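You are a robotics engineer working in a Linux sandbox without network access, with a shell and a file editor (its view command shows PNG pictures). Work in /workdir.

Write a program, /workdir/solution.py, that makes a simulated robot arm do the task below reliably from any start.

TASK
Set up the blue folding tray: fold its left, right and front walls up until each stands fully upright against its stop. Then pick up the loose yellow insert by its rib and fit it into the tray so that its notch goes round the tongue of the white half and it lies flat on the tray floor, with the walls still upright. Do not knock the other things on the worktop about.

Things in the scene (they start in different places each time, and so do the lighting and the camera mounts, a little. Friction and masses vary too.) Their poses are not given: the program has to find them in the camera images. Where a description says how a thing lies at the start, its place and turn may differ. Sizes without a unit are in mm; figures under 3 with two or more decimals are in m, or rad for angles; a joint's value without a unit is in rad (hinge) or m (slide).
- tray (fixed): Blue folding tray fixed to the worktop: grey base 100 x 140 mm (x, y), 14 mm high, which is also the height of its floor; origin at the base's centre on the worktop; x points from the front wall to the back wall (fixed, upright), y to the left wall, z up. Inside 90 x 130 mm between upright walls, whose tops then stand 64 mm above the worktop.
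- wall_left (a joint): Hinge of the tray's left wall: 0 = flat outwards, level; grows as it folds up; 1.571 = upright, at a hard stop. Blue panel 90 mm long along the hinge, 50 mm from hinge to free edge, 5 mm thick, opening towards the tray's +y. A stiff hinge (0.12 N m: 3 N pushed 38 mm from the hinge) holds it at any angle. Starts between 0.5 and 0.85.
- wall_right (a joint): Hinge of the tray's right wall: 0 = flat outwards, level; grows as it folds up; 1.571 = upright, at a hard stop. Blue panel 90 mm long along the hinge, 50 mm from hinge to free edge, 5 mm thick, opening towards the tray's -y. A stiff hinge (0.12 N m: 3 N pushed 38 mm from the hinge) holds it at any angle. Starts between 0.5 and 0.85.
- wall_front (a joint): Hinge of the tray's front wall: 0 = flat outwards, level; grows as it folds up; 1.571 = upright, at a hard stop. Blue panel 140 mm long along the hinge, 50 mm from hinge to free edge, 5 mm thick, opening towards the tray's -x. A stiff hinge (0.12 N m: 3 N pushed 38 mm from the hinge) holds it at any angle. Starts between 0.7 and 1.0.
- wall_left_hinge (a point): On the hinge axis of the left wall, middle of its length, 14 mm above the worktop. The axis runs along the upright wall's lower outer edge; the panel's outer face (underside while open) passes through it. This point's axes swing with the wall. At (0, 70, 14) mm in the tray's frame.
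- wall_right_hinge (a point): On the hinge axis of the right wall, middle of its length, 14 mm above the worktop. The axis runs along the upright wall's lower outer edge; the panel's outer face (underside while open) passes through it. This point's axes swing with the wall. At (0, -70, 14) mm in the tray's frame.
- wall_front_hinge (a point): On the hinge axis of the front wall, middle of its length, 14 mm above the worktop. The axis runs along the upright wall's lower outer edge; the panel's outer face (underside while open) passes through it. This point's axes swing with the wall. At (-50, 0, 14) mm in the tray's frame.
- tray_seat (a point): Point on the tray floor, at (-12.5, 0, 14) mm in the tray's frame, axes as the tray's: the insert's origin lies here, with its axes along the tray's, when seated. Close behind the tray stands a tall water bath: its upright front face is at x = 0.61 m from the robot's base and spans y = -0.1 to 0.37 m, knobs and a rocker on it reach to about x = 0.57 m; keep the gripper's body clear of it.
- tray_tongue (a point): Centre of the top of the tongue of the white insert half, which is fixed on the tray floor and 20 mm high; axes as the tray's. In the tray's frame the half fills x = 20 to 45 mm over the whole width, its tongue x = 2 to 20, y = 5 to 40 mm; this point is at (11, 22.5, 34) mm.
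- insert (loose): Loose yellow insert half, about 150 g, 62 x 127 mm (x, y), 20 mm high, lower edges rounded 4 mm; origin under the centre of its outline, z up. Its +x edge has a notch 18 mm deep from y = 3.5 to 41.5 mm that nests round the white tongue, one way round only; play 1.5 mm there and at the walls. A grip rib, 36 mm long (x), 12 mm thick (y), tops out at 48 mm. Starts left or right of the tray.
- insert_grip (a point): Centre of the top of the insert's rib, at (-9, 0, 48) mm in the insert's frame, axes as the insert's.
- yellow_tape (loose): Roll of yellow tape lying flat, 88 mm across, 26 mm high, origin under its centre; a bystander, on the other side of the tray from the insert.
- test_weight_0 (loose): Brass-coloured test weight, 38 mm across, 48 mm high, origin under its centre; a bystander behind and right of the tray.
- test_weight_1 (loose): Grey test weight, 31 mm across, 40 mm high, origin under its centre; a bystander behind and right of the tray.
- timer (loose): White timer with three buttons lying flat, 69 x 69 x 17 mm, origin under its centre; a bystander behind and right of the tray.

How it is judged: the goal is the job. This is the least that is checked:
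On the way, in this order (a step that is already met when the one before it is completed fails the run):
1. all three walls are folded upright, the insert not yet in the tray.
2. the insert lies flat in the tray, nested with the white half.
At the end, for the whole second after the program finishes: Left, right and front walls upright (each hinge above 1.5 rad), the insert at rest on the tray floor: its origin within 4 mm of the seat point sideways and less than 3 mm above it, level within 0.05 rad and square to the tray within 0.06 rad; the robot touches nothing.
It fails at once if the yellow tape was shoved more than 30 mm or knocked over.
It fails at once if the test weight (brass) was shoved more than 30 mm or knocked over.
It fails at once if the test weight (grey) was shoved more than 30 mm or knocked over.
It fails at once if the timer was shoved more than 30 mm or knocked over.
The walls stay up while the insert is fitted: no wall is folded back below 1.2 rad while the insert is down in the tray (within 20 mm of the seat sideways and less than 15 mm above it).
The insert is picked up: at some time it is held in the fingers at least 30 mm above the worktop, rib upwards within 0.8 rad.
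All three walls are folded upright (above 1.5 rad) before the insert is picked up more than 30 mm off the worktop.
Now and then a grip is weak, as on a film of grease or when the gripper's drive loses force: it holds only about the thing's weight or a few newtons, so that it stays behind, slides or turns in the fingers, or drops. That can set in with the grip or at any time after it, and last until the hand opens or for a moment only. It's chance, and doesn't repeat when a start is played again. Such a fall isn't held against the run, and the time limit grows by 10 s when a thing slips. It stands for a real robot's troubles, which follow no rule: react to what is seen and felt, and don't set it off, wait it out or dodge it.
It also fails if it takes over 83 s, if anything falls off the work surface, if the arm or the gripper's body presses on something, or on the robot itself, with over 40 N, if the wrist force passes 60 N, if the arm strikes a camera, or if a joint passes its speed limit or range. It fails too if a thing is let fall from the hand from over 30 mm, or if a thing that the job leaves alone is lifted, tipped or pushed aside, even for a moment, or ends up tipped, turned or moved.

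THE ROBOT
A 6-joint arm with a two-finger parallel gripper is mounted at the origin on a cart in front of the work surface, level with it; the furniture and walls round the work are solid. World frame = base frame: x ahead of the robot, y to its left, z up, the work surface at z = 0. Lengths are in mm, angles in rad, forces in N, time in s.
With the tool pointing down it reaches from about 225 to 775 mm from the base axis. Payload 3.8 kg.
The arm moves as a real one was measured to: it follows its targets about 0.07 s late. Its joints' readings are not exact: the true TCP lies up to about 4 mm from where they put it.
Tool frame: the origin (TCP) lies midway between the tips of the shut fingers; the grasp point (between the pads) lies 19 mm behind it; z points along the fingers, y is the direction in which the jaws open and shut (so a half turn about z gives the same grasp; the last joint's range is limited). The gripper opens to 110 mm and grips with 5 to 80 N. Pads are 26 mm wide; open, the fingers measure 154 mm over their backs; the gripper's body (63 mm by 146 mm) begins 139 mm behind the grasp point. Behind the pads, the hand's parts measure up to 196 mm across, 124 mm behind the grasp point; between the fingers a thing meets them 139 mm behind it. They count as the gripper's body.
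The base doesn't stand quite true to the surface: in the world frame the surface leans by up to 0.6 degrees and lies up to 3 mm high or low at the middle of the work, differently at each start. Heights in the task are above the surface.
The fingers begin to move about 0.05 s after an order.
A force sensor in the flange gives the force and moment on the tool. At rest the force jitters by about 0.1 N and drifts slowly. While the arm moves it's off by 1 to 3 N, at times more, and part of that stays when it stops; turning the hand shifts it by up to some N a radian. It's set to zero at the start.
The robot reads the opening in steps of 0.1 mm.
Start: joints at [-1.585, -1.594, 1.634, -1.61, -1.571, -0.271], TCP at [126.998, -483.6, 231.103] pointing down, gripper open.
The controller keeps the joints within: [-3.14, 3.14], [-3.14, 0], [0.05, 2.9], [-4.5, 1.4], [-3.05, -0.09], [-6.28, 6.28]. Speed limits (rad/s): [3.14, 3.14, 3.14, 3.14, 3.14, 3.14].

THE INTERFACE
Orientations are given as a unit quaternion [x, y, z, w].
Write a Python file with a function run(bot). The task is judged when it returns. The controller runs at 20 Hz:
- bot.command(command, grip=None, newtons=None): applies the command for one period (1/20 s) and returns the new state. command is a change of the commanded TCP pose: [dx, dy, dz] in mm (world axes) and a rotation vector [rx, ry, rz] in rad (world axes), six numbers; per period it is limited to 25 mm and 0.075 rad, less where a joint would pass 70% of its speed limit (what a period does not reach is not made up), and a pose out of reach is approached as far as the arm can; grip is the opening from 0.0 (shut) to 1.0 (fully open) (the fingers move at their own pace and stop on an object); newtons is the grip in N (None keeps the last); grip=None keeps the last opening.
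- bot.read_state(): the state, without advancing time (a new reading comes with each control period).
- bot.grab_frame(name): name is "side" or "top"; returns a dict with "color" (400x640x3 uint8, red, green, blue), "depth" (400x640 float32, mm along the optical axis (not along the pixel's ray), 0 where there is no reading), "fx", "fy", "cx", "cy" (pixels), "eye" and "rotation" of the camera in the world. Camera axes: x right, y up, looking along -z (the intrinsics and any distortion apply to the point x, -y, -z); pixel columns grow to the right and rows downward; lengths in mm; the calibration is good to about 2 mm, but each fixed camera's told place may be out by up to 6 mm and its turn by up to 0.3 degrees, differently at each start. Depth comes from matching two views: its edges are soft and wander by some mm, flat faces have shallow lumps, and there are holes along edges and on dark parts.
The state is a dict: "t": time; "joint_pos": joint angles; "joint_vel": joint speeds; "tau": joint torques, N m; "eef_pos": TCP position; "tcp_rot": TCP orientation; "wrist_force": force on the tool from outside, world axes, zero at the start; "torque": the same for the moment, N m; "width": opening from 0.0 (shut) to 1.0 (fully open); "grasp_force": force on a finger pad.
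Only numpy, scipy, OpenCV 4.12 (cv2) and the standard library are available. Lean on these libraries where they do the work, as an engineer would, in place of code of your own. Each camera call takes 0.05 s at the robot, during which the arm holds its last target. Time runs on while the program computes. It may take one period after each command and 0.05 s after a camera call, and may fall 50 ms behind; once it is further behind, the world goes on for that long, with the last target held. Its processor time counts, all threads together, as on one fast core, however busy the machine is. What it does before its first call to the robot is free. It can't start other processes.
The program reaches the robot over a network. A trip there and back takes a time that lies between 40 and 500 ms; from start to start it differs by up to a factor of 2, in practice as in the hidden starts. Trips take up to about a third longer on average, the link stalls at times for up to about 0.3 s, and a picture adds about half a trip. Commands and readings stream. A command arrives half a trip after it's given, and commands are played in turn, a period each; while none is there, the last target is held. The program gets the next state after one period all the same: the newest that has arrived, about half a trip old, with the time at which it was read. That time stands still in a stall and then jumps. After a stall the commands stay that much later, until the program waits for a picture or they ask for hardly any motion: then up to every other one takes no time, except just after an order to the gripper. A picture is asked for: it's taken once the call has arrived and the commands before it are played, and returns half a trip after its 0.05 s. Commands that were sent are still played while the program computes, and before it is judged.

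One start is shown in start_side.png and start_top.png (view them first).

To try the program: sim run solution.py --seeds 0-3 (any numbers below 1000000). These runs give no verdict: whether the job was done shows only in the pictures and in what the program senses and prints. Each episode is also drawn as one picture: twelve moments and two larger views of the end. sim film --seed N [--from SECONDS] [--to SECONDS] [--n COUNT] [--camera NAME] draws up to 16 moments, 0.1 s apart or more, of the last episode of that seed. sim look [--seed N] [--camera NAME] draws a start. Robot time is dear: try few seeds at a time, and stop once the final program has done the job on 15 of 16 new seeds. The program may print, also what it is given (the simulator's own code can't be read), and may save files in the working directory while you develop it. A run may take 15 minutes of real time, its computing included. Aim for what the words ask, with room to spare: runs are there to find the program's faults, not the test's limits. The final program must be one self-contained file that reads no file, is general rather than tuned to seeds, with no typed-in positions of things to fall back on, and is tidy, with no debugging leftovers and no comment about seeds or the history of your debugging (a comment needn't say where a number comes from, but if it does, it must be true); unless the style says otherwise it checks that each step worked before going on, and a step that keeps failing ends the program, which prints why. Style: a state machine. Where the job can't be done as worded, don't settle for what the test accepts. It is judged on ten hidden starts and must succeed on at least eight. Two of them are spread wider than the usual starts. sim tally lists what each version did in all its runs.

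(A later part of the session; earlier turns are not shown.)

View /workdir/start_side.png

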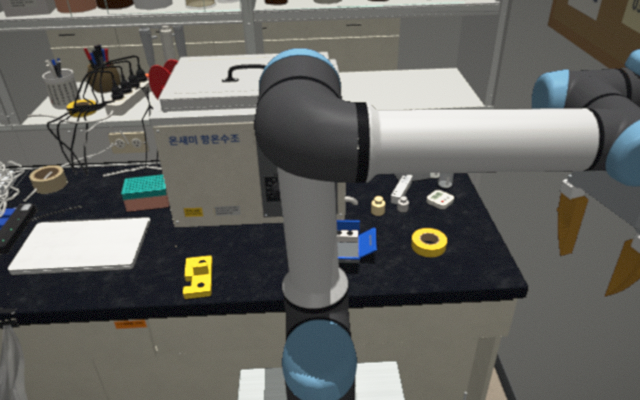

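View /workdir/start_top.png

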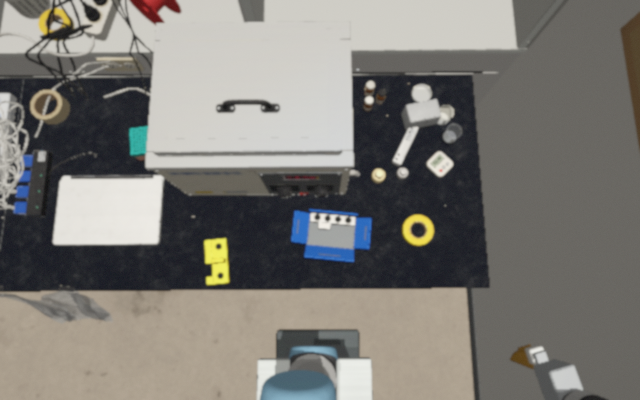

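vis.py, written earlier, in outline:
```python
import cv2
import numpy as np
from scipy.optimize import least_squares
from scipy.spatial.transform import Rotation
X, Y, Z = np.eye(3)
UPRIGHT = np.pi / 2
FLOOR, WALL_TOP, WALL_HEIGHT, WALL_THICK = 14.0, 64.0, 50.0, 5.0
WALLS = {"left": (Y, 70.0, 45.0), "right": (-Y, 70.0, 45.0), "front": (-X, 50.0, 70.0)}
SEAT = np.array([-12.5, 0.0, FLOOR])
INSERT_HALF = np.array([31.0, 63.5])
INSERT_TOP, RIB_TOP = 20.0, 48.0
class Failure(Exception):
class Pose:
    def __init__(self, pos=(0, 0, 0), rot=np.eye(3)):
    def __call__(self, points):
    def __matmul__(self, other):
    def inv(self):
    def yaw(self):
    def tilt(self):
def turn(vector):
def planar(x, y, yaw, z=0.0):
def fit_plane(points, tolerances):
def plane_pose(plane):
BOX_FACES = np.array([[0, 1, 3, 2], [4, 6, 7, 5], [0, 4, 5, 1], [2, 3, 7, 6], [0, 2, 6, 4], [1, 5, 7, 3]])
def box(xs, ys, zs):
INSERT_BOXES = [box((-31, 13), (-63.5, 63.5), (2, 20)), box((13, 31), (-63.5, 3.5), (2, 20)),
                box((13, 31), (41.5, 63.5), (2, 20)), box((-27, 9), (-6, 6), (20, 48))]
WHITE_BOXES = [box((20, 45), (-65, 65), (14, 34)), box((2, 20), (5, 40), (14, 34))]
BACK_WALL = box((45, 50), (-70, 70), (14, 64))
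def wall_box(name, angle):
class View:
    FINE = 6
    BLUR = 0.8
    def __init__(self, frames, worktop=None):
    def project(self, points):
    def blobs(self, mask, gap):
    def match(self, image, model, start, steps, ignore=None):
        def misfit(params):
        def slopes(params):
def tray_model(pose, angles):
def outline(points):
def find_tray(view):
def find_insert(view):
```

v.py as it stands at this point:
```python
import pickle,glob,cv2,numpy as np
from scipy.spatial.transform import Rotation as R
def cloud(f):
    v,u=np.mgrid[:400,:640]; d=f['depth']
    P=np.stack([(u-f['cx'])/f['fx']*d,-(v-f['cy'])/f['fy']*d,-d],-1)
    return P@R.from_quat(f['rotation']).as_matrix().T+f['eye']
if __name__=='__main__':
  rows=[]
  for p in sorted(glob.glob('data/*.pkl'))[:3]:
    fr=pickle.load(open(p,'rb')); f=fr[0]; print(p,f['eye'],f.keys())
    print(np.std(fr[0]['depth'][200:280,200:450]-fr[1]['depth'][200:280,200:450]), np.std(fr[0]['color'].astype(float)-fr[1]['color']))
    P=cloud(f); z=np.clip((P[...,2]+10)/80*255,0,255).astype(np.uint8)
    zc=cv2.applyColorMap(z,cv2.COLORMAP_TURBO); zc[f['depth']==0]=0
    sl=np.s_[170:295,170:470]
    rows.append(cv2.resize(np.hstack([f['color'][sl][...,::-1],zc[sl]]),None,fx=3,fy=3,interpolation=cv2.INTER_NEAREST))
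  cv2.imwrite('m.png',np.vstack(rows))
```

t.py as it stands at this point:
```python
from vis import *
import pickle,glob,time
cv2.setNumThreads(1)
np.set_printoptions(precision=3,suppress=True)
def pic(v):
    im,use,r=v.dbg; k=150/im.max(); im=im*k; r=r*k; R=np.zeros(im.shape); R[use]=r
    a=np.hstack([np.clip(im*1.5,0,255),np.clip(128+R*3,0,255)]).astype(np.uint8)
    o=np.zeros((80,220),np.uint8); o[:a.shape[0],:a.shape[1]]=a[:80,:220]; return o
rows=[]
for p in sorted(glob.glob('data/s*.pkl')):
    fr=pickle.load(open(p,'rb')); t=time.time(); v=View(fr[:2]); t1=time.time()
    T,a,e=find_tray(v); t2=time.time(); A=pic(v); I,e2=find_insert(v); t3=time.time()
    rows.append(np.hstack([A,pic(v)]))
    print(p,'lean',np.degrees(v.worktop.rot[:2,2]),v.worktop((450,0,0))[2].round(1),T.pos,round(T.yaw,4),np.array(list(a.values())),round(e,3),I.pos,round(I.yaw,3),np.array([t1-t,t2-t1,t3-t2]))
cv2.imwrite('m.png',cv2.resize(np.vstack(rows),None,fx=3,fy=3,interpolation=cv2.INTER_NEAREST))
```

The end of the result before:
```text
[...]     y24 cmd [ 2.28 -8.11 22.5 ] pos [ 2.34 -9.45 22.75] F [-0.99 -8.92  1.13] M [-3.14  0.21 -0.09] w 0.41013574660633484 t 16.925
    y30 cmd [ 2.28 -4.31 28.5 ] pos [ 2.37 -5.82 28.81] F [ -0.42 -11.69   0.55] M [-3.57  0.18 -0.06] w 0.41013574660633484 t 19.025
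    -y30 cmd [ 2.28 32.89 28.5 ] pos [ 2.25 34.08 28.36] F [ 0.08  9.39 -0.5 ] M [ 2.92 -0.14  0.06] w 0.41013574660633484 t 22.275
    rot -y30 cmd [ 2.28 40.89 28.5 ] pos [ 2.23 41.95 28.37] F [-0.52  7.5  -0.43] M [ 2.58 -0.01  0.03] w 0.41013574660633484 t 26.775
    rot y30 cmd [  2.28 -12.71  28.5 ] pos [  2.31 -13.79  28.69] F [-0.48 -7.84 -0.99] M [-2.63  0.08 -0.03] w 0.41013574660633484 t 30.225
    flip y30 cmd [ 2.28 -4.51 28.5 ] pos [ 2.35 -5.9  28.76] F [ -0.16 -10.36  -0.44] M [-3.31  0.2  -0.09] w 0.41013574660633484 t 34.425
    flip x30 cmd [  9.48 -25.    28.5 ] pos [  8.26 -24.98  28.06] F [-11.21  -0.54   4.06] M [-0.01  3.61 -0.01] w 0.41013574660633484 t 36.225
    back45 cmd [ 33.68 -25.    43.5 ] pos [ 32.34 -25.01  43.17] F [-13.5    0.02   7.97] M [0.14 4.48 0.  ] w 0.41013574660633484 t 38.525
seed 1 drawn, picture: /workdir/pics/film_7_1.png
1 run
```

```bash
cd /workdir; cat > t2.py <<'E'
from vis import *
from v import cloud
import pickle,glob
im=np.zeros((500,1500,3),np.uint8)
for k,p in enumerate(sorted(glob.glob('data/s*.pkl'))[:3]):
  fr=pickle.load(open(p,'rb'))
  for j,f in enumerate([fr[0],fr[3]]):
    P=cloud(f)[f['depth']>0]
    for c,(y0,y1) in enumerate([(-110,100),(120,380)]):
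      Q=P[(P[:,1]>y0)&(P[:,1]<y1)&(P[:,0]>500)&(P[:,0]<700)&(P[:,2]>0)&(P[:,2]<480)]
      if k==0:
        for z in range(60,420,20):
          q=Q[(Q[:,2]>z)&(Q[:,2]<z+20)]
          if len(q)>5 and j==0: print(c,z,np.percentile(q[:,0],[1,50]).round())
      im[(490-Q[:,2]).astype(int),(Q[:,0]-500+c*250+k*500).astype(int),1+j]=255
cv2.imwrite('m.png',im)
E
python3 t2.py; sim film --seed 1 --from 14 --to 30 --n 4 --camera side
```

View /workdir/m.png

View /workdir/pics/film_7_1.png

```text
0 60 [537. 613.]
0 80 [604. 615.]
0 100 [596. 615.]
0 120 [593. 615.]
0 140 [592. 609.]
0 160 [611. 617.]
0 180 [617. 618.]
0 200 [617. 618.]
0 220 [617. 618.]
0 240 [615. 618.]
0 260 [615. 618.]
0 280 [616. 620.]
0 300 [619. 621.]
0 320 [618. 620.]
0 340 [619. 634.]
0 360 [643. 645.]
0 380 [645. 672.]
1 60 [619. 622.]
1 80 [618. 622.]
1 100 [617. 623.]
1 120 [618. 623.]
1 140 [618. 623.]
1 160 [618. 624.]
1 180 [617. 623.]
1 200 [617. 623.]
1 220 [617. 623.]
1 240 [617. 623.]
1 260 [617. 623.]
1 280 [619. 623.]
1 300 [619. 623.]
1 320 [618. 622.]
1 340 [619. 634.]
1 360 [644. 647.]
1 380 [646. 672.]
picture: /workdir/pics/part_0_1.png
```

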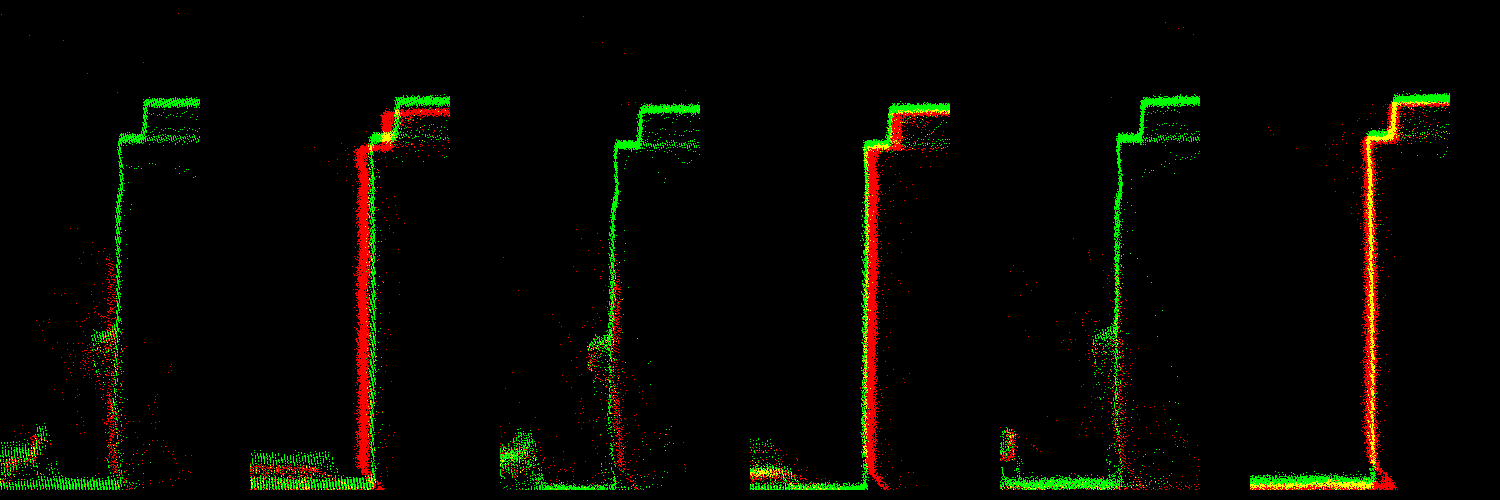

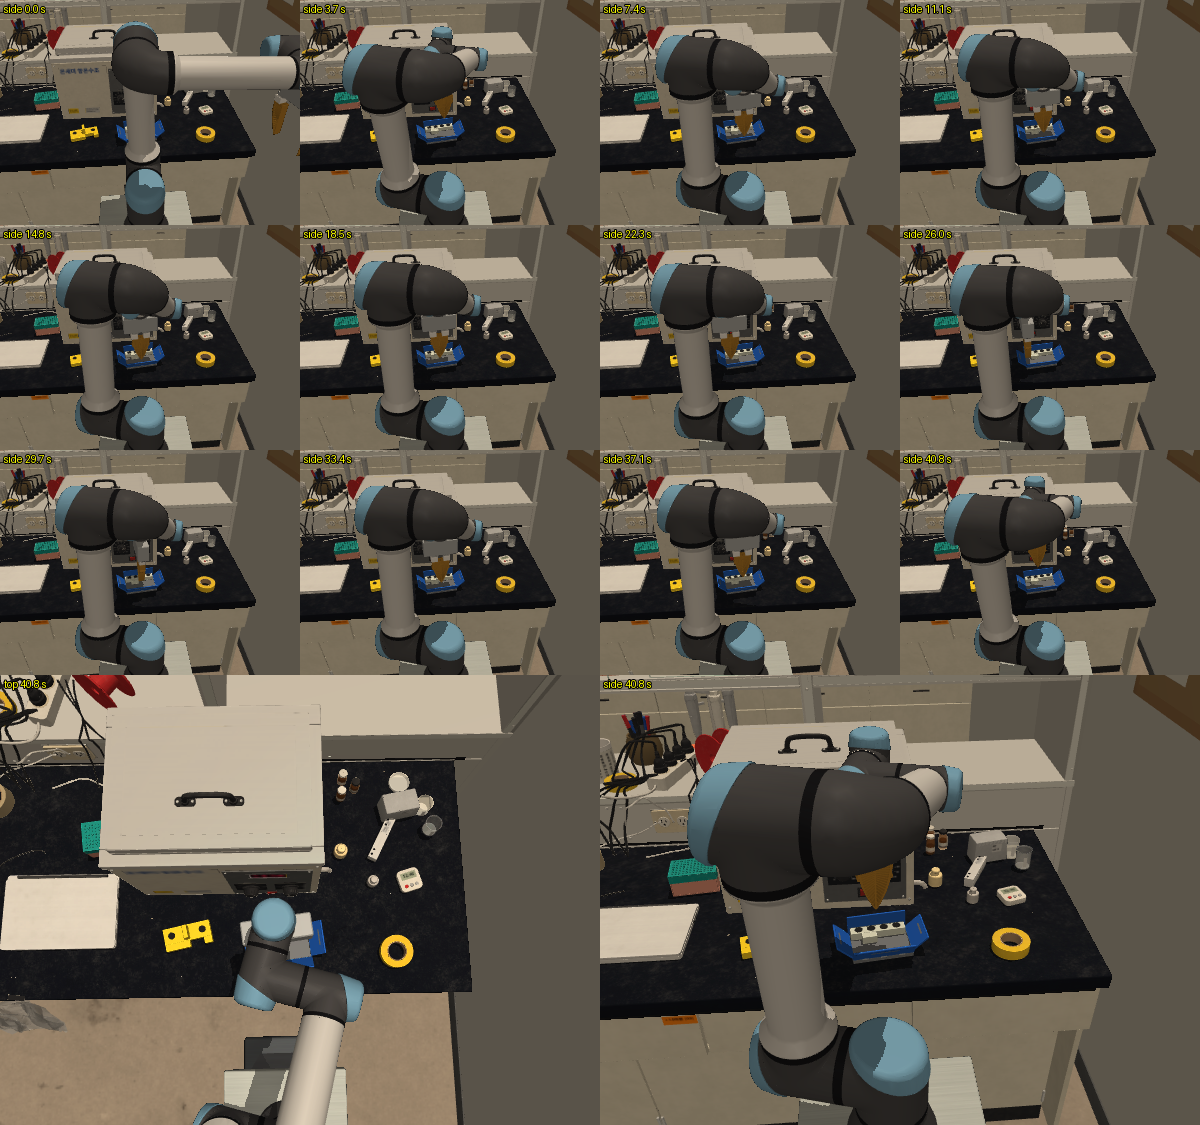

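```bash
cd /workdir; cat > solution.py <<'E'
"""Folds the tray's three walls up and fits the yellow insert into it.

The top camera finds the tray and the insert; touch ties the camera's picture to the arm and
does the fine fitting. Job is the state machine: LOOK chooses the next step from what it sees,
and every failed step leads back to it. Lengths are in mm, angles in rad, forces in N.
"""
from collections import Counter

import cv2
import numpy as np
from scipy.optimize import least_squares
from scipy.spatial.transform import Rotation

X, Y, Z = np.eye(3)

# The tray, in its own frame. A wall is (outward direction, hinge distance, half length).
WALLS = {"left": (Y, 70.0, 45.0), "front": (-X, 50.0, 70.0), "right": (-Y, 70.0, 45.0)}
FLOOR, WALL_HEIGHT, WALL_THICK = 14.0, 50.0, 5.0
WALL_TOP = FLOOR + WALL_HEIGHT
BACK_FACE, WHITE_FACE, WHITE_TOP, TONGUE_FACE, TONGUE_SIDE = 45.0, 20.0, 34.0, 2.0, 5.0
SEAT = np.array([-12.5, 0.0, FLOOR])
UPRIGHT, LOOKS_UPRIGHT = np.pi / 2, 1.53

# The insert, in its own frame.
INSERT_HALF = np.array([31.0, 63.5])
INSERT_TOP, RIB_THICK = 20.0, 12.0
GRIP = np.array([-5.0, 0.0, INSERT_TOP + 2])  # fingertips: on the rib, near the centre of mass

# The surroundings, in the world.
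BATH_FACE, BATH_KNOBS, BATH_SPAN = 610.0, 570.0, (-100.0, 370.0)
TAPE_HEIGHT = 26.0

# The arm and the hand.
PERIOD = 0.05
FULL_OPENING = 110.0
BODY_HALF, BODY_HEIGHT = (32.0, 73.0), 158.0
SENSOR_HEIGHT = 0.322  # m, from the fingertips to the force sensor
GIVE = np.array([0.035, 0.1, 0.04])  # mm/N that a contact yields along the hand's axes
FIRM, LIGHT = 50.0, 5.0
TRAVEL_HEIGHT = 110.0
PARK = (280.0, 0.0, 130.0)  # leaves the top camera a free view of the worktop
MAX_FAILURES = 3


class Failure(Exception):
    """A step did not work."""


# ---------------------------------------------------------------- geometry

class Pose:
    """A rigid frame; calling it maps points from the frame to its parent."""

    def __init__(self, pos=(0, 0, 0), rot=np.eye(3)):
        self.pos, self.rot = np.array(pos, float), np.array(rot, float)

    def __call__(self, points):
        return np.asarray(points, float) @ self.rot.T + self.pos

    def __matmul__(self, other):
        return Pose(self(other.pos), self.rot @ other.rot)

    def inv(self):
        return Pose(-self.pos @ self.rot, self.rot.T)

    def at(self, *point):
        """This frame moved to one of its own points."""
        return Pose(self(point), self.rot)

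    def shifted(self, step):
        """This frame moved by a step given in its parent."""
        return Pose(self.pos + step, self.rot)

    @property
    def yaw(self):
        return np.arctan2(self.rot[1, 0], self.rot[0, 0])

    @property
    def tilt(self):
        return np.arccos(min(1.0, self.rot[2, 2]))


def turn(vector):
    return Rotation.from_rotvec(vector).as_matrix()


def planar(x, y, yaw):
    return Pose((x, y, 0), turn(yaw * Z))


def fit_plane(points, tolerances):
    """The frame whose xy plane fits the points; outliers are dropped at each tolerance in turn."""
    basis = np.c_[points[:, :2], np.ones(len(points))]
    keep = np.ones(len(points), bool)
    for tolerance in tolerances:
        plane = np.linalg.lstsq(basis[keep], points[keep, 2], rcond=None)[0]
        error = np.abs(basis @ plane - points[:, 2])
        keep = error <= max(tolerance, np.median(error))
    slope_x, slope_y, height = plane
    return Pose(height * Z, Rotation.align_vectors([[-slope_x, -slope_y, 1]], [Z])[0].as_matrix())


def outline(points):
    """Centre, heading of the short side and (short, long) sizes of the points' bounding rectangle."""
    centre, (a, b), degrees = cv2.minAreaRect(points[:, :2].astype(np.float32))
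    return np.array(centre), np.radians(degrees + 90 * (a > b)), np.sort([a, b])


def box(xs, ys, zs):
    return np.array([(x, y, z) for x in xs for y in ys for z in zs], float)


def finger_half(depth):
    """Half size (x, y) of the shut fingers at a small distance behind their tips."""
    return 10.2 + 0.085 * depth, 0.3 + 0.575 * depth


def bath_overlap(hand, limit):
    """How far the gripper's body passes x = limit in front of the bath; 0 if it does not."""
    (dx, dy), heights = BODY_HALF, (BODY_HEIGHT, 2 * BODY_HEIGHT)
    corners = hand(box((-dx, dx), np.linspace(-dy, dy, 7), heights))
    facing = (corners[:, 1] > BATH_SPAN[0] - 25) & (corners[:, 1] < BATH_SPAN[1] + 25)
    return np.max(corners[facing, 0] - limit, initial=0.0)


# ---------------------------------------------------------------- vision

def tray_model(pose, angles):
    """(corners, paint) of the tray's parts in drawing order; the white half only hides."""
    parts = [(box((45, 50), (-70, 70), (FLOOR, WALL_TOP)), 3),
             (box((WHITE_FACE, BACK_FACE), (-65, 65), (FLOOR, WHITE_TOP)), None)]
    for paint, ((out, hinge, half), angle) in enumerate(zip(WALLS.values(), angles)):
        along = np.cross(Z, out)
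        up = np.cos(angle) * out + np.sin(angle) * Z
        panel = box((0, WALL_HEIGHT), (-half, half), (0, WALL_THICK)) @ np.array([up, along, np.cross(up, along)])
        parts.append((panel + hinge * out + FLOOR * Z, paint))
    return [(pose(corners), paint) for corners, paint in parts]


INSERT_BODY = [((-31, 13), (-63.5, 63.5)), ((13, 31), (-63.5, 3.5)), ((13, 31), (41.5, 63.5))]
INSERT_PARTS = ([(box(*part, (2, INSERT_TOP)), 0) for part in INSERT_BODY]
                + [(box(*part, (INSERT_TOP,)), 1) for part in INSERT_BODY]
                + [(box((-27, 9), (-6, 6), (INSERT_TOP, 48)), 2), (box((-27, 9), (-6, 6), (48,)), 3)])


class View:
    """Averaged pictures of the top camera, with points given in the worktop's frame."""
    FINE, BLUR = 6, 0.8  # supersampling of drawn models, and the lens's blur in pixels

    def __init__(self, frames, worktop=None):
        first = frames[0]
        self.focal = np.array([first["fx"], -first["fy"]])
        self.centre = np.array([first["cx"], first["cy"]])
        depths = np.array([frame["depth"] for frame in frames])
        count = (depths > 0).sum(0)
        depth = depths.sum(0) / np.maximum(count, 1)
        rows, cols = np.indices(depth.shape)
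        rays = np.dstack([(np.dstack([cols, rows]) - self.centre) / self.focal, -np.ones(depth.shape)])
        camera = Pose(first["eye"], Rotation.from_quat(first["rotation"]).as_matrix())
        points = camera(rays * depth[..., None])
        near = (count > 0) & (points[..., 0] > 250) & (points[..., 0] < 720) & (np.abs(points[..., 1]) < 620)
        self.worktop = worktop or fit_plane(points[near & (np.abs(points[..., 2]) < 20)][::3], (10, 6, 5, 5))
        self.camera = self.worktop.inv() @ camera
        self.points = self.worktop.inv()(points)
        self.low = near & (self.points[..., 2] > 6) & (self.points[..., 2] < 135)

        colour = np.mean([frame["color"] for frame in frames], 0, dtype=np.float32)
        sample = colour[::4, ::4].reshape(-1, 3)
        peak = sample.max(1)
        neutral = sample[(sample.min(1) > 0.7 * peak) & (peak > 80) & (peak < 250)]
        colour *= np.median(neutral[:, 1:2] / neutral, axis=0)
        red, green, blue = np.moveaxis(colour, 2, 0)
        self.blue = (blue - red > np.maximum(25, 0.35 * blue)) & (blue > 1.15 * green)
        self.yellow = (green - blue > np.maximum(22, 0.35 * green)) & (green > 0.7 * red) & (red > 0.8 * green)
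        red, green, blue = np.moveaxis(cv2.pow(colour / 255, 2.2), 2, 0)
        self.blueness, self.yellowness = blue - red, (red + green) / 2 - blue

    def project(self, points):
        local = self.camera.inv()(points)
        return self.centre + self.focal * local[..., :2] / -local[..., 2:]

    def blobs(self, mask, gap):
        mask = mask & self.low
        count, labels = cv2.connectedComponents(grown(mask, gap).astype(np.uint8))
        labels[~mask] = 0
        sizes = np.bincount(labels.ravel(), minlength=count)
        return [labels == i for i in range(1, count) if sizes[i] > 100]

    def match(self, image, model, start, steps):
        """Adjusts a model's parameters until its drawing matches the image; the shades of its four
        paints are fitted along. Returns the parameters and the share of the image left unexplained."""
        corners = self.project(np.concatenate([part for part, _ in model(start)]))
        low = np.maximum(corners.min(0) - 6, 0).astype(int)
        high = np.minimum(corners.max(0) + 7, image.shape[::-1]).astype(int)
        seen, size = np.maximum(image[low[1]:high[1], low[0]:high[0]].ravel(), 0), high - low

        def misfit(params):
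            canvas = np.zeros((size[1] * self.FINE, size[0] * self.FINE, 4), np.uint8)
            for part, paint in model(params):
                pixels = ((self.project(part) - low + 0.5) * self.FINE - 0.5) * 16
                hull = cv2.convexHull(pixels.round().astype(np.int32))
                cv2.fillConvexPoly(canvas, hull, [255 * (paint == i) for i in range(4)], shift=4)
            cover = cv2.resize(canvas, size, interpolation=cv2.INTER_AREA).astype(np.float32) / 255
            basis = np.c_[cv2.GaussianBlur(cover, (5, 5), self.BLUR).reshape(-1, 4), np.ones(len(seen))]
            shades = np.linalg.solve(basis.T @ basis + 1e-3 * np.eye(5), basis.T @ seen)
            return basis @ shades - seen

        def slopes(params):
            return np.array([(misfit(params + d) - misfit(params - d)) / (2 * d.sum()) for d in np.diag(steps)]).T

        fit = least_squares(misfit, start, slopes, x_scale=steps, ftol=3e-3, max_nfev=8)
        return fit.x, np.sqrt(np.mean(fit.fun ** 2)) / seen.std()


def grown(mask, size):
    return cv2.dilate(mask.astype(np.uint8), np.ones((size, size), np.uint8)) > 0


def find_tray(view):
    """The pose of the open tray and its walls' angles."""
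    blobs = view.blobs(view.blue, 5)
    if not blobs:
        raise Failure("no blue tray in the picture")
    points = view.points[max(blobs, key=np.sum)]
    middle = points[:, :2].mean(0)
    long_axis = np.linalg.svd(points[:, :2] - middle, full_matrices=False)[2][0]
    rough = planar(*middle, np.arctan(-long_axis[0] / long_axis[1]))
    low, high = np.percentile(rough.inv()(points), (0.5, 99.5), axis=0)
    x, y, _ = rough((high[0] - 50, (low[1] + high[1]) / 2, 0))
    fit, error = view.match(view.blueness, lambda p: tray_model(planar(*p[:3]), p[3:]),
                            np.array([x, y, rough.yaw, 0.7, 0.85, 0.7]), [1, 1, 0.015, 0.03, 0.03, 0.03])
    if error > 0.6:
        raise Failure("the blue thing in the picture does not match the tray")
    return planar(*fit[:3]), dict(zip(WALLS, fit[3:]))


def find_walls(view, tray):
    """The walls' angles, from whichever of three first guesses ends in the best match."""
    fits = [view.match(view.blueness, lambda p: tray_model(tray, p), np.full(3, guess), [0.03] * 3)
            for guess in (UPRIGHT, 1.2, 0.7)]
    return dict(zip(WALLS, min(fits, key=lambda fit: fit[1])[0]))


def find_insert(view):
    """The insert's pose: its top face from depth, its place and turn in that plane from colour."""
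    def oddness(blob):
        return np.abs(outline(view.points[blob])[2] - 2 * INSERT_HALF).sum()

    blob = min(view.blobs(view.yellow, 3), key=oddness, default=None)
    if blob is None or oddness(blob) > 50:
        raise Failure("nothing in the picture has the insert's outline")
    inner = view.points[blob & ~grown(~view.yellow, 3)]
    base = fit_plane(inner, (12, 8, 5, 4, 4)).at(0, 0, -INSERT_TOP)
    if base.tilt < 0.12 and np.median(inner[:, 2]) < INSERT_TOP + 6:
        base = Pose()
    centre, heading, _ = outline(base.inv()(view.points[blob]))

    def model(params):
        pose = base @ planar(*params)
        return [(pose(part), paint) for part, paint in INSERT_PARTS]

    fits = [view.match(view.yellowness, model, np.array([*centre, yaw]), [1, 1, 0.02])
            for yaw in (heading, heading + np.pi)]
    pose = base @ planar(*min(fits, key=lambda fit: fit[1])[0])
    if np.sum(pose.inv()(inner)[:, 2] > INSERT_TOP + 12) < 10 or pose.tilt > 0.8:
        raise Failure("the insert does not lie with its rib up")
    return pose


# ---------------------------------------------------------------- motion

class Arm:
    """Moves the hand: a frame at the TCP with z up the fingers and y across the jaws."""
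    TOOL = np.diag([-1.0, 1.0, -1.0])
    TOUCH_SPEED = 16.0
    TOUCH_LEAD = 2.6  # the target's lead over the last reading; bounds the force when the link stalls

    def __init__(self, bot):
        self.bot = bot
        self.state = bot.read_state()
        self.target = self.hand
        self.opening, self.newtons = FULL_OPENING, FIRM
        self.holding = False
        self.zero = np.zeros(3)

    @property
    def hand(self):
        return Pose(self.state["eef_pos"], Rotation.from_quat(self.state["tcp_rot"]).as_matrix() @ self.TOOL)

    @property
    def width(self):
        return self.state["width"] * FULL_OPENING

    @property
    def force(self):
        """Force on the fingertips; sideways it comes from the moment, which is far less noisy."""
        moment = np.asarray(self.state["torque"]) / SENSOR_HEIGHT
        return np.array([-moment[1], moment[0], self.state["wrist_force"][2]]) - self.zero

    def step(self, target=None):
        target = target or self.target
        spin = Rotation.from_matrix(target.rot @ self.target.rot.T).as_rotvec()
        self.state = self.bot.command([*(target.pos - self.target.pos), *spin],
                                      self.opening / FULL_OPENING, self.newtons)
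        self.target = target
        if self.holding and self.width < RIB_THICK / 2:
            self.holding = False
            raise Failure("the insert slipped out of the fingers")

    def follow(self, path, seconds, ramp=0.25):
        """Runs along path(0..1) at the pace of the given time, with ramps at both ends."""
        count = int(np.ceil((max(seconds, ramp) + ramp) / PERIOD))
        times = (np.arange(count) + 0.5) * PERIOD
        pace = np.minimum(np.minimum(times, times[::-1]), ramp)
        for share in np.cumsum(pace) / pace.sum():
            self.step(path(share))

    def move(self, goal, speed=150.0):
        """Goes to goal, bowing away from the bath if the gripper's body would swing towards it."""
        start = self.target
        angles = [Rotation.from_matrix(pose.rot).as_euler("ZYX") for pose in (start, goal)]

        def path(share):
            rot = Rotation.from_euler("ZYX", angles[0] + share * (angles[1] - angles[0])).as_matrix()
            return Pose(start.pos + share * (goal.pos - start.pos) - bow * np.sin(np.pi * share) * X, rot)

        allowed = max(bath_overlap(pose, BATH_KNOBS) for pose in (start, goal)) + 2
        for bow in range(0, 140, 20):
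            if all(bath_overlap(path(share), BATH_KNOBS) <= allowed for share in np.linspace(0.1, 0.9, 9)):
                break
        length = np.hypot(np.linalg.norm(goal.pos - start.pos), np.pi * bow)
        spin = np.linalg.norm(angles[1] - angles[0])
        seconds = max(length / speed, spin / 1.4, (spin + length / 350) / 2.0)
        self.follow(path, seconds, ramp=np.clip(np.sqrt(length) / 40, 0.1, 0.35))

    def rise(self):
        self.move(self.target.shifted(max(0.0, TRAVEL_HEIGHT - self.target.pos[2]) * Z))

    def travel(self, goal):
        """Goes up, over, and down to goal along its fingers."""
        self.rise()
        self.move(goal.at(0, 0, max(0.0, TRAVEL_HEIGHT - goal.pos[2])), speed=330.0)
        self.settle()
        self.move(goal)

    def settle(self):
        """Waits for the arm to arrive, makes up motion that the controller cut, and zeroes the force."""
        goal = self.target
        for _ in range(2):
            for _ in range(20):
                self.step()
                off = self.target.inv() @ self.hand
                if np.linalg.norm(off.pos) < 0.4 and np.abs(off.rot - np.eye(3)).max() < 0.004:
                    self.step()
                    self.zero = self.zero + self.force
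                    return
            if np.linalg.norm(self.force) > 10:
                break
            self.target = self.hand
            self.move(goal)
        raise Failure("the arm did not reach its target")

    def touch(self, direction, reach, threshold, give_way=False):
        """Creeps along direction until it meets threshold newtons. Returns where the TCP would just
        touch, or None if the way was free. With give_way it also drifts along with sideways forces."""
        start = self.target.pos
        for _ in range(int(4 * reach / self.TOUCH_SPEED / PERIOD) + 20):
            force, pos = self.force, self.hand.pos
            push = -force @ direction
            if push > threshold:
                contact = pos - direction * push * (GIVE @ (direction @ self.target.rot) ** 2)
                self.step(self.target.shifted(direction * ((contact - self.target.pos) @ direction)))
                return contact
            left = reach - (self.target.pos - start) @ direction
            lead = (self.target.pos - pos) @ direction
            if left + lead < 0.5:
                return None
            step = direction * np.clip(min(left, self.TOUCH_LEAD - lead), 0, self.TOUCH_SPEED * PERIOD)
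            if give_way:
                side = force + push * direction
                step = step + np.clip(0.02 * (side - np.clip(side, -1, 1)), -0.2, 0.2)
            self.step(self.target.shifted(step))
        raise Failure("the arm stopped short without feeling anything")

    def set_jaws(self, opening, newtons=FIRM):
        """Opens or shuts the jaws and waits until the fingers stand still."""
        self.opening, self.newtons, self.holding = opening, newtons, False
        began, since, width = self.state["t"], self.state["t"], self.width
        while self.state["t"] < began + 2.5 and (self.state["t"] < max(began + 0.5, since + 0.12)
                                                 or abs(width - opening) > 2 and self.state["grasp_force"] < 0.5):
            self.step()
            if abs(self.width - width) > 0.25:
                since, width = self.state["t"], self.width


# ---------------------------------------------------------------- the job

class Job:
    """The state machine. Each state is a method that returns the next state, or None when done."""

    def __init__(self, bot):
        self.bot = bot
        self.arm = Arm(bot)
        self.worktop = None    # the worktop's frame according to the camera
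        self.seen_tray = None  # the tray in that frame
        self.tray = None       # the tray in the arm's frame, by touch
        self.insert = None     # the insert in the worktop's frame, as last seen
        self.rest = None       # the hand's pose when it last gripped the insert on the worktop
        self.angles = {}
        self.pressed = set()   # walls felt at their stops since the insert was last moved
        self.tries = Counter()

    def run(self):
        state, failures = self.look, Counter()
        while state:
            print(f"{self.arm.state['t']:5.1f} s  {state.__name__}")
            try:
                state = state()
            except Failure as failure:
                print(f"         {state.__name__} failed: {failure}")
                failures[state] += 1
                if failures[state] >= MAX_FAILURES:
                    print(f"Giving up: {state.__name__} keeps failing ({failure}).")
                    return
                state = self.set_down if self.arm.holding else self.withdraw
        print("Done: the walls are upright and the insert is seated.")

    def for_arm(self, seen):
        """A pose in the worktop's frame, in the arm's frame."""
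        return (self.worktop @ seen).shifted(self.tray.pos - self.worktop(self.seen_tray.pos))

    def feel(self, start, direction, reach, threshold, what):
        """Touches what from a start point; all in the tray's frame."""
        self.arm.move(self.tray.at(*start))
        self.arm.settle()
        contact = self.arm.touch(self.tray.rot @ direction, reach, threshold)
        if contact is None:
            raise Failure(f"did not feel {what}")
        return self.tray.inv()(contact)

    def open_walls(self):
        """Walls to be pushed. One that was felt at its stop since must look clearly open to count."""
        return [name for name in WALLS if self.angles[name] < LOOKS_UPRIGHT - 0.1 * (name in self.pressed)]

    def insert_on_worktop(self):
        return self.insert.pos[2] < FLOOR / 2

    def look(self):
        """Finds the tray, its walls and the insert, and chooses the next step."""
        view = View([self.bot.grab_frame("top") for _ in range(2)], self.worktop)
        self.worktop = view.worktop
        if self.seen_tray is None:
            self.seen_tray, self.angles = find_tray(view)
        else:
            self.angles = find_walls(view, self.seen_tray)
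        self.insert = find_insert(view)
        off = self.seen_tray.at(*SEAT).inv() @ self.insert
        seated = np.hypot(*off.pos[:2]) < 5 and off.pos[2] < 4 and off.tilt < 0.1 and abs(off.yaw) < 0.08
        print(f"         walls {np.round(list(self.angles.values()), 2)}, insert {np.round(off.pos, 1)} "
              f"from its seat, turned {off.yaw:.2f}, tilted {off.tilt:.2f}")
        if self.tray is None:
            return self.register
        if self.open_walls() and (seated or self.insert_on_worktop()):
            return self.fold
        return None if seated else self.grasp

    def register(self):
        """Finds the tray in the arm's frame by touching its floor, the white half and the tongue."""
        arm, height = self.arm, WHITE_TOP - 10
        half_x, half_y = finger_half(WHITE_TOP - height)
        guess = self.worktop @ self.seen_tray
        self.tray = guess.shifted(-guess.pos[2] * Z)
        try:
            arm.opening = 0.0
            arm.travel(self.tray.at(-13, -35, FLOOR + 12))
            floor = self.feel((-13, -35, FLOOR + 11), -Z, 24, 6, "the tray's floor")
            self.tray = self.tray.at(0, 0, floor[2] - FLOOR)
            white = self.feel((-10, -40, height), X, 38, 2, "the white half")
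            self.tray = self.tray.at(white[0] + half_x - WHITE_FACE, 0, 0)
            arm.move(self.tray.at(2, -40, height))
            side = self.feel((2, -19, height), Y, 38, 2, "the tongue's side")
            self.tray = self.tray.at(0, side[1] + half_y - TONGUE_SIDE, 0)
            arm.move(self.tray.at(-16, -8, height))
            tongue = self.feel((-15, 32, height), X, 14, 2, "the tongue's front")
            first = np.array([WHITE_FACE - half_x, white[1] - (side[1] + half_y - TONGUE_SIDE), 0])
            skew = (TONGUE_FACE - half_x - tongue[0]) / (tongue[1] - first[1])
            if abs(skew) > 0.05:
                raise Failure("the touches do not fit the tray's shape")
        except Failure:
            self.tray = None
            raise
        self.tray = self.tray.at(*first) @ planar(0, 0, skew) @ Pose(-first)
        arm.move(self.tray.at(-14, 32, height + 5))
        return self.fold

    def fold(self):
        """Folds one wall: a finger outside it follows the arc of its edge and feels for the stop.
        A pad pushes the side walls, as the fingers' wedge-shaped backs would press them down."""
        arm, name = self.arm, self.open_walls()[0]
        self.tries[name] += 1
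        if self.tries[name] > 2 * MAX_FAILURES:
            raise Failure(f"the {name} wall does not stay up")
        out, hinge, _ = WALLS[name]
        angle = min(self.angles[name], UPRIGHT)
        gap = WALL_HEIGHT * np.cos(angle) + 5
        overlap = np.clip(FLOOR + WALL_HEIGHT * np.sin(angle) - (TAPE_HEIGHT + 5), 6, 12)
        opening = max(30.0, gap + 15)
        offset = finger_half(overlap)[0] * out if name == "front" else -opening / 2 * out - 20 * X

        def at_edge(angle, gap=0.0):
            reach, rise = WALL_HEIGHT * np.cos(angle) + gap, WALL_HEIGHT * np.sin(angle) - overlap
            return self.tray.at(*(offset + (hinge + reach) * out + (FLOOR + rise) * Z))

        start = at_edge(angle, 5)
        arm.move(arm.target.shifted(max(0.0, self.tray(Z * (WALL_TOP + 12))[2] - arm.target.pos[2]) * Z))
        arm.opening = opening
        arm.move(start.at(0, 0, WALL_TOP + 12 - self.tray.inv()(start.pos)[2]), speed=250.0)
        arm.settle()
        arm.move(start, speed=100.0)
        arm.settle()
        last = UPRIGHT - 0.07
        if angle < last:
            arm.move(at_edge(angle, 1.5))
            arm.follow(lambda share: at_edge(angle + share * (last - angle), 1.5 * (1 - share)), last - angle, 0.15)
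        contact = arm.touch(self.tray.rot @ -out, 10, 7)
        arm.move(arm.target.shifted(self.tray.rot @ out * 4))
        short = np.inf if contact is None else at_edge(UPRIGHT).inv()(contact) @ out
        if abs(short) > 2.5:
            raise Failure(f"did not feel the {name} wall's stop where it should be")
        self.angles[name] = UPRIGHT
        self.pressed.add(name)
        return self.fold if self.open_walls() else self.withdraw

    def withdraw(self):
        """Takes the empty hand out of the camera's way."""
        self.arm.rise()
        self.arm.move(Pose(PARK, turn(self.seen_tray.yaw * Z if self.seen_tray else 0 * Z)), speed=330.0)
        self.arm.settle()
        return self.look

    def grasp(self):
        """Straddles the rib, feels for the insert's top and grips just above it."""
        arm = self.arm
        self.tries["grasp"] += 1
        if self.tries["grasp"] > 2 * MAX_FAILURES:
            raise Failure("the insert does not end up seated")
        grip = self.for_arm(self.insert).at(*GRIP)
        excess = bath_overlap(grip, BATH_FACE - 10)
        leaning = Pose(grip.pos, turn(-excess / BODY_HEIGHT * Y) @ grip.rot)
        arm.opening = 38.0
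        arm.travel(leaning.at(0, 0, 34))
        arm.settle()
        if excess and self.insert_on_worktop():
            grip = self.draw_clear(grip, leaning, excess)
        else:
            grip = leaning
        if self.insert_on_worktop():
            arm.move(grip.at(0, 0, 6), speed=80.0)
            arm.settle()
        contact = arm.touch(-grip.rot[:, 2], grip.inv()(arm.target.pos)[2] + 10, 6)
        if contact is None or grip.inv()(contact)[2] > 8:
            raise Failure("did not feel the insert's top beside the rib")
        arm.move(Pose(contact, grip.rot).at(0, 0, GRIP[2] - INSERT_TOP))
        self.pressed.clear()
        arm.set_jaws(0.0)
        if abs(arm.width - RIB_THICK) > 3:
            arm.set_jaws(38.0)
            raise Failure("the fingers did not close on the rib")
        arm.holding = True
        if self.insert_on_worktop():
            self.rest = arm.target
        elif excess or self.open_walls():
            return self.set_down
        return self.carry

    def draw_clear(self, grip, leaning, excess):
        """Draws the insert away from the bath with a light grip, until the hand can stand upright."""
        arm, clear = self.arm, grip.shifted(-excess * X)
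        arm.move(leaning.at(0, 0, 7), speed=80.0)
        arm.set_jaws(0.0, LIGHT)
        arm.move(clear.at(0, 0, 7), speed=40.0)
        arm.set_jaws(38.0)
        return clear

    def carry(self):
        """Lowers the insert between the walls, a little behind its seat to clear the front wall."""
        arm = self.arm
        above = self.tray.at(*(SEAT + GRIP + 8 * X))
        arm.travel(above.at(0, 0, TRAVEL_HEIGHT - above.pos[2]))
        arm.settle()
        depth = above.inv()(arm.target.pos)[2] - (WALL_TOP - 14 - FLOOR)
        if arm.touch(-self.tray.rot[:, 2], depth, 6, give_way=True) is not None:
            raise Failure("the insert does not pass between the walls")
        return self.align

    def align(self):
        """Touches the fixed back wall with the insert to learn where the fingers hold it."""
        arm = self.arm
        travel = BACK_FACE - (SEAT[0] + INSERT_HALF[0])
        _, y, z = self.tray.inv()(arm.target.pos)
        expected = SEAT[0] + GRIP[0] + travel
        contact = self.feel((expected - 8, y, z), X, 18, 2, "the back wall with the insert")
        if contact[0] < expected - 7.5:
            raise Failure("the insert has moved in the fingers")
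        arm.move(self.tray.at(contact[0] - travel, y, z), speed=80.0)
        return self.seat

    def seat(self):
        """Lowers the insert round the tongue until it meets the floor, and lets go."""
        arm = self.arm
        arm.settle()
        seated = FLOOR + GRIP[2]
        contact = arm.touch(-self.tray.rot[:, 2], self.tray.inv()(arm.target.pos)[2] - seated + 5, 8, give_way=True)
        if contact is not None and self.tray.inv()(contact)[2] > seated + 12:
            raise Failure("the insert stops well above the floor")
        arm.set_jaws(30.0)
        return self.withdraw

    def set_down(self):
        """Puts the insert back where it was picked up, for a fresh grip."""
        arm = self.arm
        arm.travel(self.rest.at(0, 0, 30))
        arm.settle()
        arm.touch(-Z, 33, 6)
        arm.set_jaws(38.0)
        return self.withdraw


def run(bot):
    Job(bot).run()
E
cat > devtail.py <<'E'

# ---- dev recording
import pickle as _pk
class _Rec:
    def __init__(s,bot): s.bot=bot; s.log=[]; s.frames=[]; s.job=None; s.ev=[]
    def read_state(s): return s.bot.read_state()
    def command(s,*a):
        st=s.bot.command(*a); s.log.append((a,st)); return st
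    def grab_frame(s,n):
        f=s.bot.grab_frame(n); s.frames.append(f); return f
def run(bot):
    np.set_printoptions(precision=2,suppress=True)
    r=_Rec(bot); job=Job(r); ot=Arm.touch
    def touch(self,d,reach,thr,give_way=False):
        p0=self.target.pos; c=ot(self,d,reach,thr,give_way); I=job.tray.inv()
        print('           touch',d@job.tray.rot,'from',I(p0),'->',None if c is None else I(c),'end',I(self.target.pos),'w %.1f gf %.1f t %.1f'%(self.width,self.state['grasp_force'],self.state['t']))
        return c
    Arm.touch=touch
    try: job.run()
    finally:
        Arm.touch=ot
        key=int(r.frames[0]['eye'][0]*100)
        g=job.worktop@job.seen_tray
        print('key',key,'tray',job.tray.pos,'yaw %.3f'%job.tray.yaw,'offset',job.tray.pos-g.pos,'dyaw %.4f'%(job.tray.yaw-g.yaw))
        _pk.dump((r.log,r.frames),open(f'data/r{key}.pkl','wb'))
E
cat > t.py <<'E'
from solution import *
import pickle,glob,time
np.set_printoptions(precision=3,suppress=True)
for p in sorted(glob.glob('data/s*.pkl')):
    fr=pickle.load(open(p,'rb')); t=time.time(); v=View(fr[:2]); T,a=find_tray(v); I=find_insert(v); b=find_walls(v,T)
    print(T.pos,round(T.yaw,4),np.array(list(a.values())),np.array(list(b.values())),I.pos,round(I.yaw,3),time.time()-t)
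E
python3 t.py && cat solution.py devtail.py > dev.py && sim run dev.py --seeds 1
```

```text
[497.257 -96.227   0.   ] 0.1048 [0.601 0.82  0.589] [0.601 0.82  0.589] [ 535.345 -407.146    0.   ] -2.939 0.32563018798828125
[477.641   4.949   0.   ] 0.1252 [0.797 0.937 0.696] [0.797 0.936 0.697] [501.527 265.71    0.   ] -2.927 0.43702006340026855
[465.926 -89.235   0.   ] 0.1104 [0.59  0.748 0.69 ] [0.595 0.747 0.69 ] [431.842 352.714   0.   ] -0.019 0.35596346855163574
[ 518.858 -108.702    0.   ] 0.1252 [0.819 0.732 0.734] [0.818 0.73  0.734] [483.385 291.904   0.   ] 0.418 0.25613856315612793
[516.063  -1.876   0.   ] 0.0344 [0.775 0.787 0.611] [0.775 0.785 0.611] [ 566.306 -327.81     0.   ] -0.888 0.2597689628601074
[516.657  63.379   0.   ] -0.0859 [0.819 0.879 0.627] [0.819 0.881 0.627] [446.967 353.881   0.   ] -2.405 0.2732362747192383
seed 1: ran (66.39 s, 0.59 s of it while the program computed)
  peaks (forces smoothed over 0.04 s; joint_speed as a share of its limit): {'wrist_N': 31.06, 'joint_speed': 0.61}
  printed:
      0.0 s  look
             walls [0.8  0.94 0.7 ], insert [ 68.8 255.7 -14. ] from its seat, turned -3.05, tilted 0.00
      0.0 s  register
               touch [ 0. -0. -1.] from [-13. -35.  25.] -> [-12.83 -35.08  13.1 ] end [-13.  -35.   13.1] w 0.4 gf 11.5 t 4.8
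               touch [ 1. -0. -0.] from [-10. -40.  24.] -> [  6.94 -40.    23.91] end [  6.94 -40.    24.  ] w 0.4 gf 6.1 t 6.4
               touch [-0.  1.  0.] from [  2. -19.  24.] -> [  2.03 -10.26  24.07] end [  2.   -10.26  24.  ] w 0.4 gf 3.1 t 7.8
               touch [ 1. -0. -0.] from [-15.  32.  24.] -> [-8.94 32.   23.96] end [-8.94 32.   24.  ] w 0.4 gf 4.7 t 9.2
      9.4 s  fold
               touch [ 0. -1. -0.] from [-20.    46.03  51.88] -> [-19.86  42.98  51.96] end [-20.    42.98  51.88] w 55.1 gf 5.1 t 12.8
     13.0 s  fold
               touch [ 1. -0. -0.] from [-64.72   0.    51.88] -> [-60.84  -0.04  51.72] end [-60.84   0.    51.88] w 49.6 gf 6.9 t 16.2
     16.4 s  fold
               touch [-0.  1.  0.] from [-20.   -44.31  51.88] -> [-19.72 -39.38  52.3 ] end [-20.   -39.38  51.88] w 58.4 gf 5.1 t 20.1
     20.3 s  withdraw
     22.1 s  look
             walls [1.56 1.59 1.54], insert [ 68.8 255.7 -14. ] from its seat, turned -3.05, tilted 0.00
     22.1 s  grasp
               touch [ 0. -0. -1.] from [ 60.81 256.29  28.  ] -> [ 60.9  256.28  18.88] end [ 60.81 256.29  18.88] w 38.0 gf 7.3 t 27.5
     28.2 s  carry
               touch [ 0. -0. -1.] from [ -9.5    0.   110.85] -> None end [-9.5  0.  72. ] w 9.7 gf 50.0 t 34.6
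     34.6 s  align
               touch [ 1. -0. -0.] from [ 1.  0. 72.] -> [13.15  0.07 71.82] end [13.15  0.   72.  ] w 9.7 gf 50.0 t 35.9
     36.4 s  seat
               touch [ 0. -0. -1.] from [-13.35   0.    72.  ] -> [-13.08   0.05  36.65] end [-13.35   0.    36.65] w 9.7 gf 50.0 t 39.0
     39.5 s  withdraw
     41.4 s  look
             walls [1.54 1.51 1.52], insert [-0.4 -0.3 -0.3] from its seat, turned -0.00, tilted 0.02
     41.4 s  fold
               touch [ 1. -0. -0.] from [-69.13   0.    51.92] -> [-60.8   -0.01  51.69] end [-60.8   -0.    51.92] w 30.0 gf 6.3 t 44.4
     44.6 s  fold
             fold failed: the arm stopped short without feeling anything
     49.6 s  withdraw
     51.4 s  look
             walls [1.54 1.51 1.52], insert [-0.4 -0.2 -0.5] from its seat, turned -0.00, tilted 0.02
     51.4 s  fold
             fold failed: the arm stopped short without feeling anything
     57.3 s  withdraw
     59.1 s  look
             walls [1.54 1.51 1.52], insert [-0.7 -0.  -0.1] from its seat, turned -0.00, tilted 0.03
     59.1 s  fold
             fold failed: the arm stopped short without feeling anything
    Giving up: fold keeps failing (the arm stopped short without feeling anything).
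    key 36321 tray [476.82  -4.41  -0.92] yaw 0.123 offset [-0.8  -9.37 -1.06] dyaw -0.0018
seed 1 drawn, picture: /workdir/pics/film_8_1.png
1 run
```

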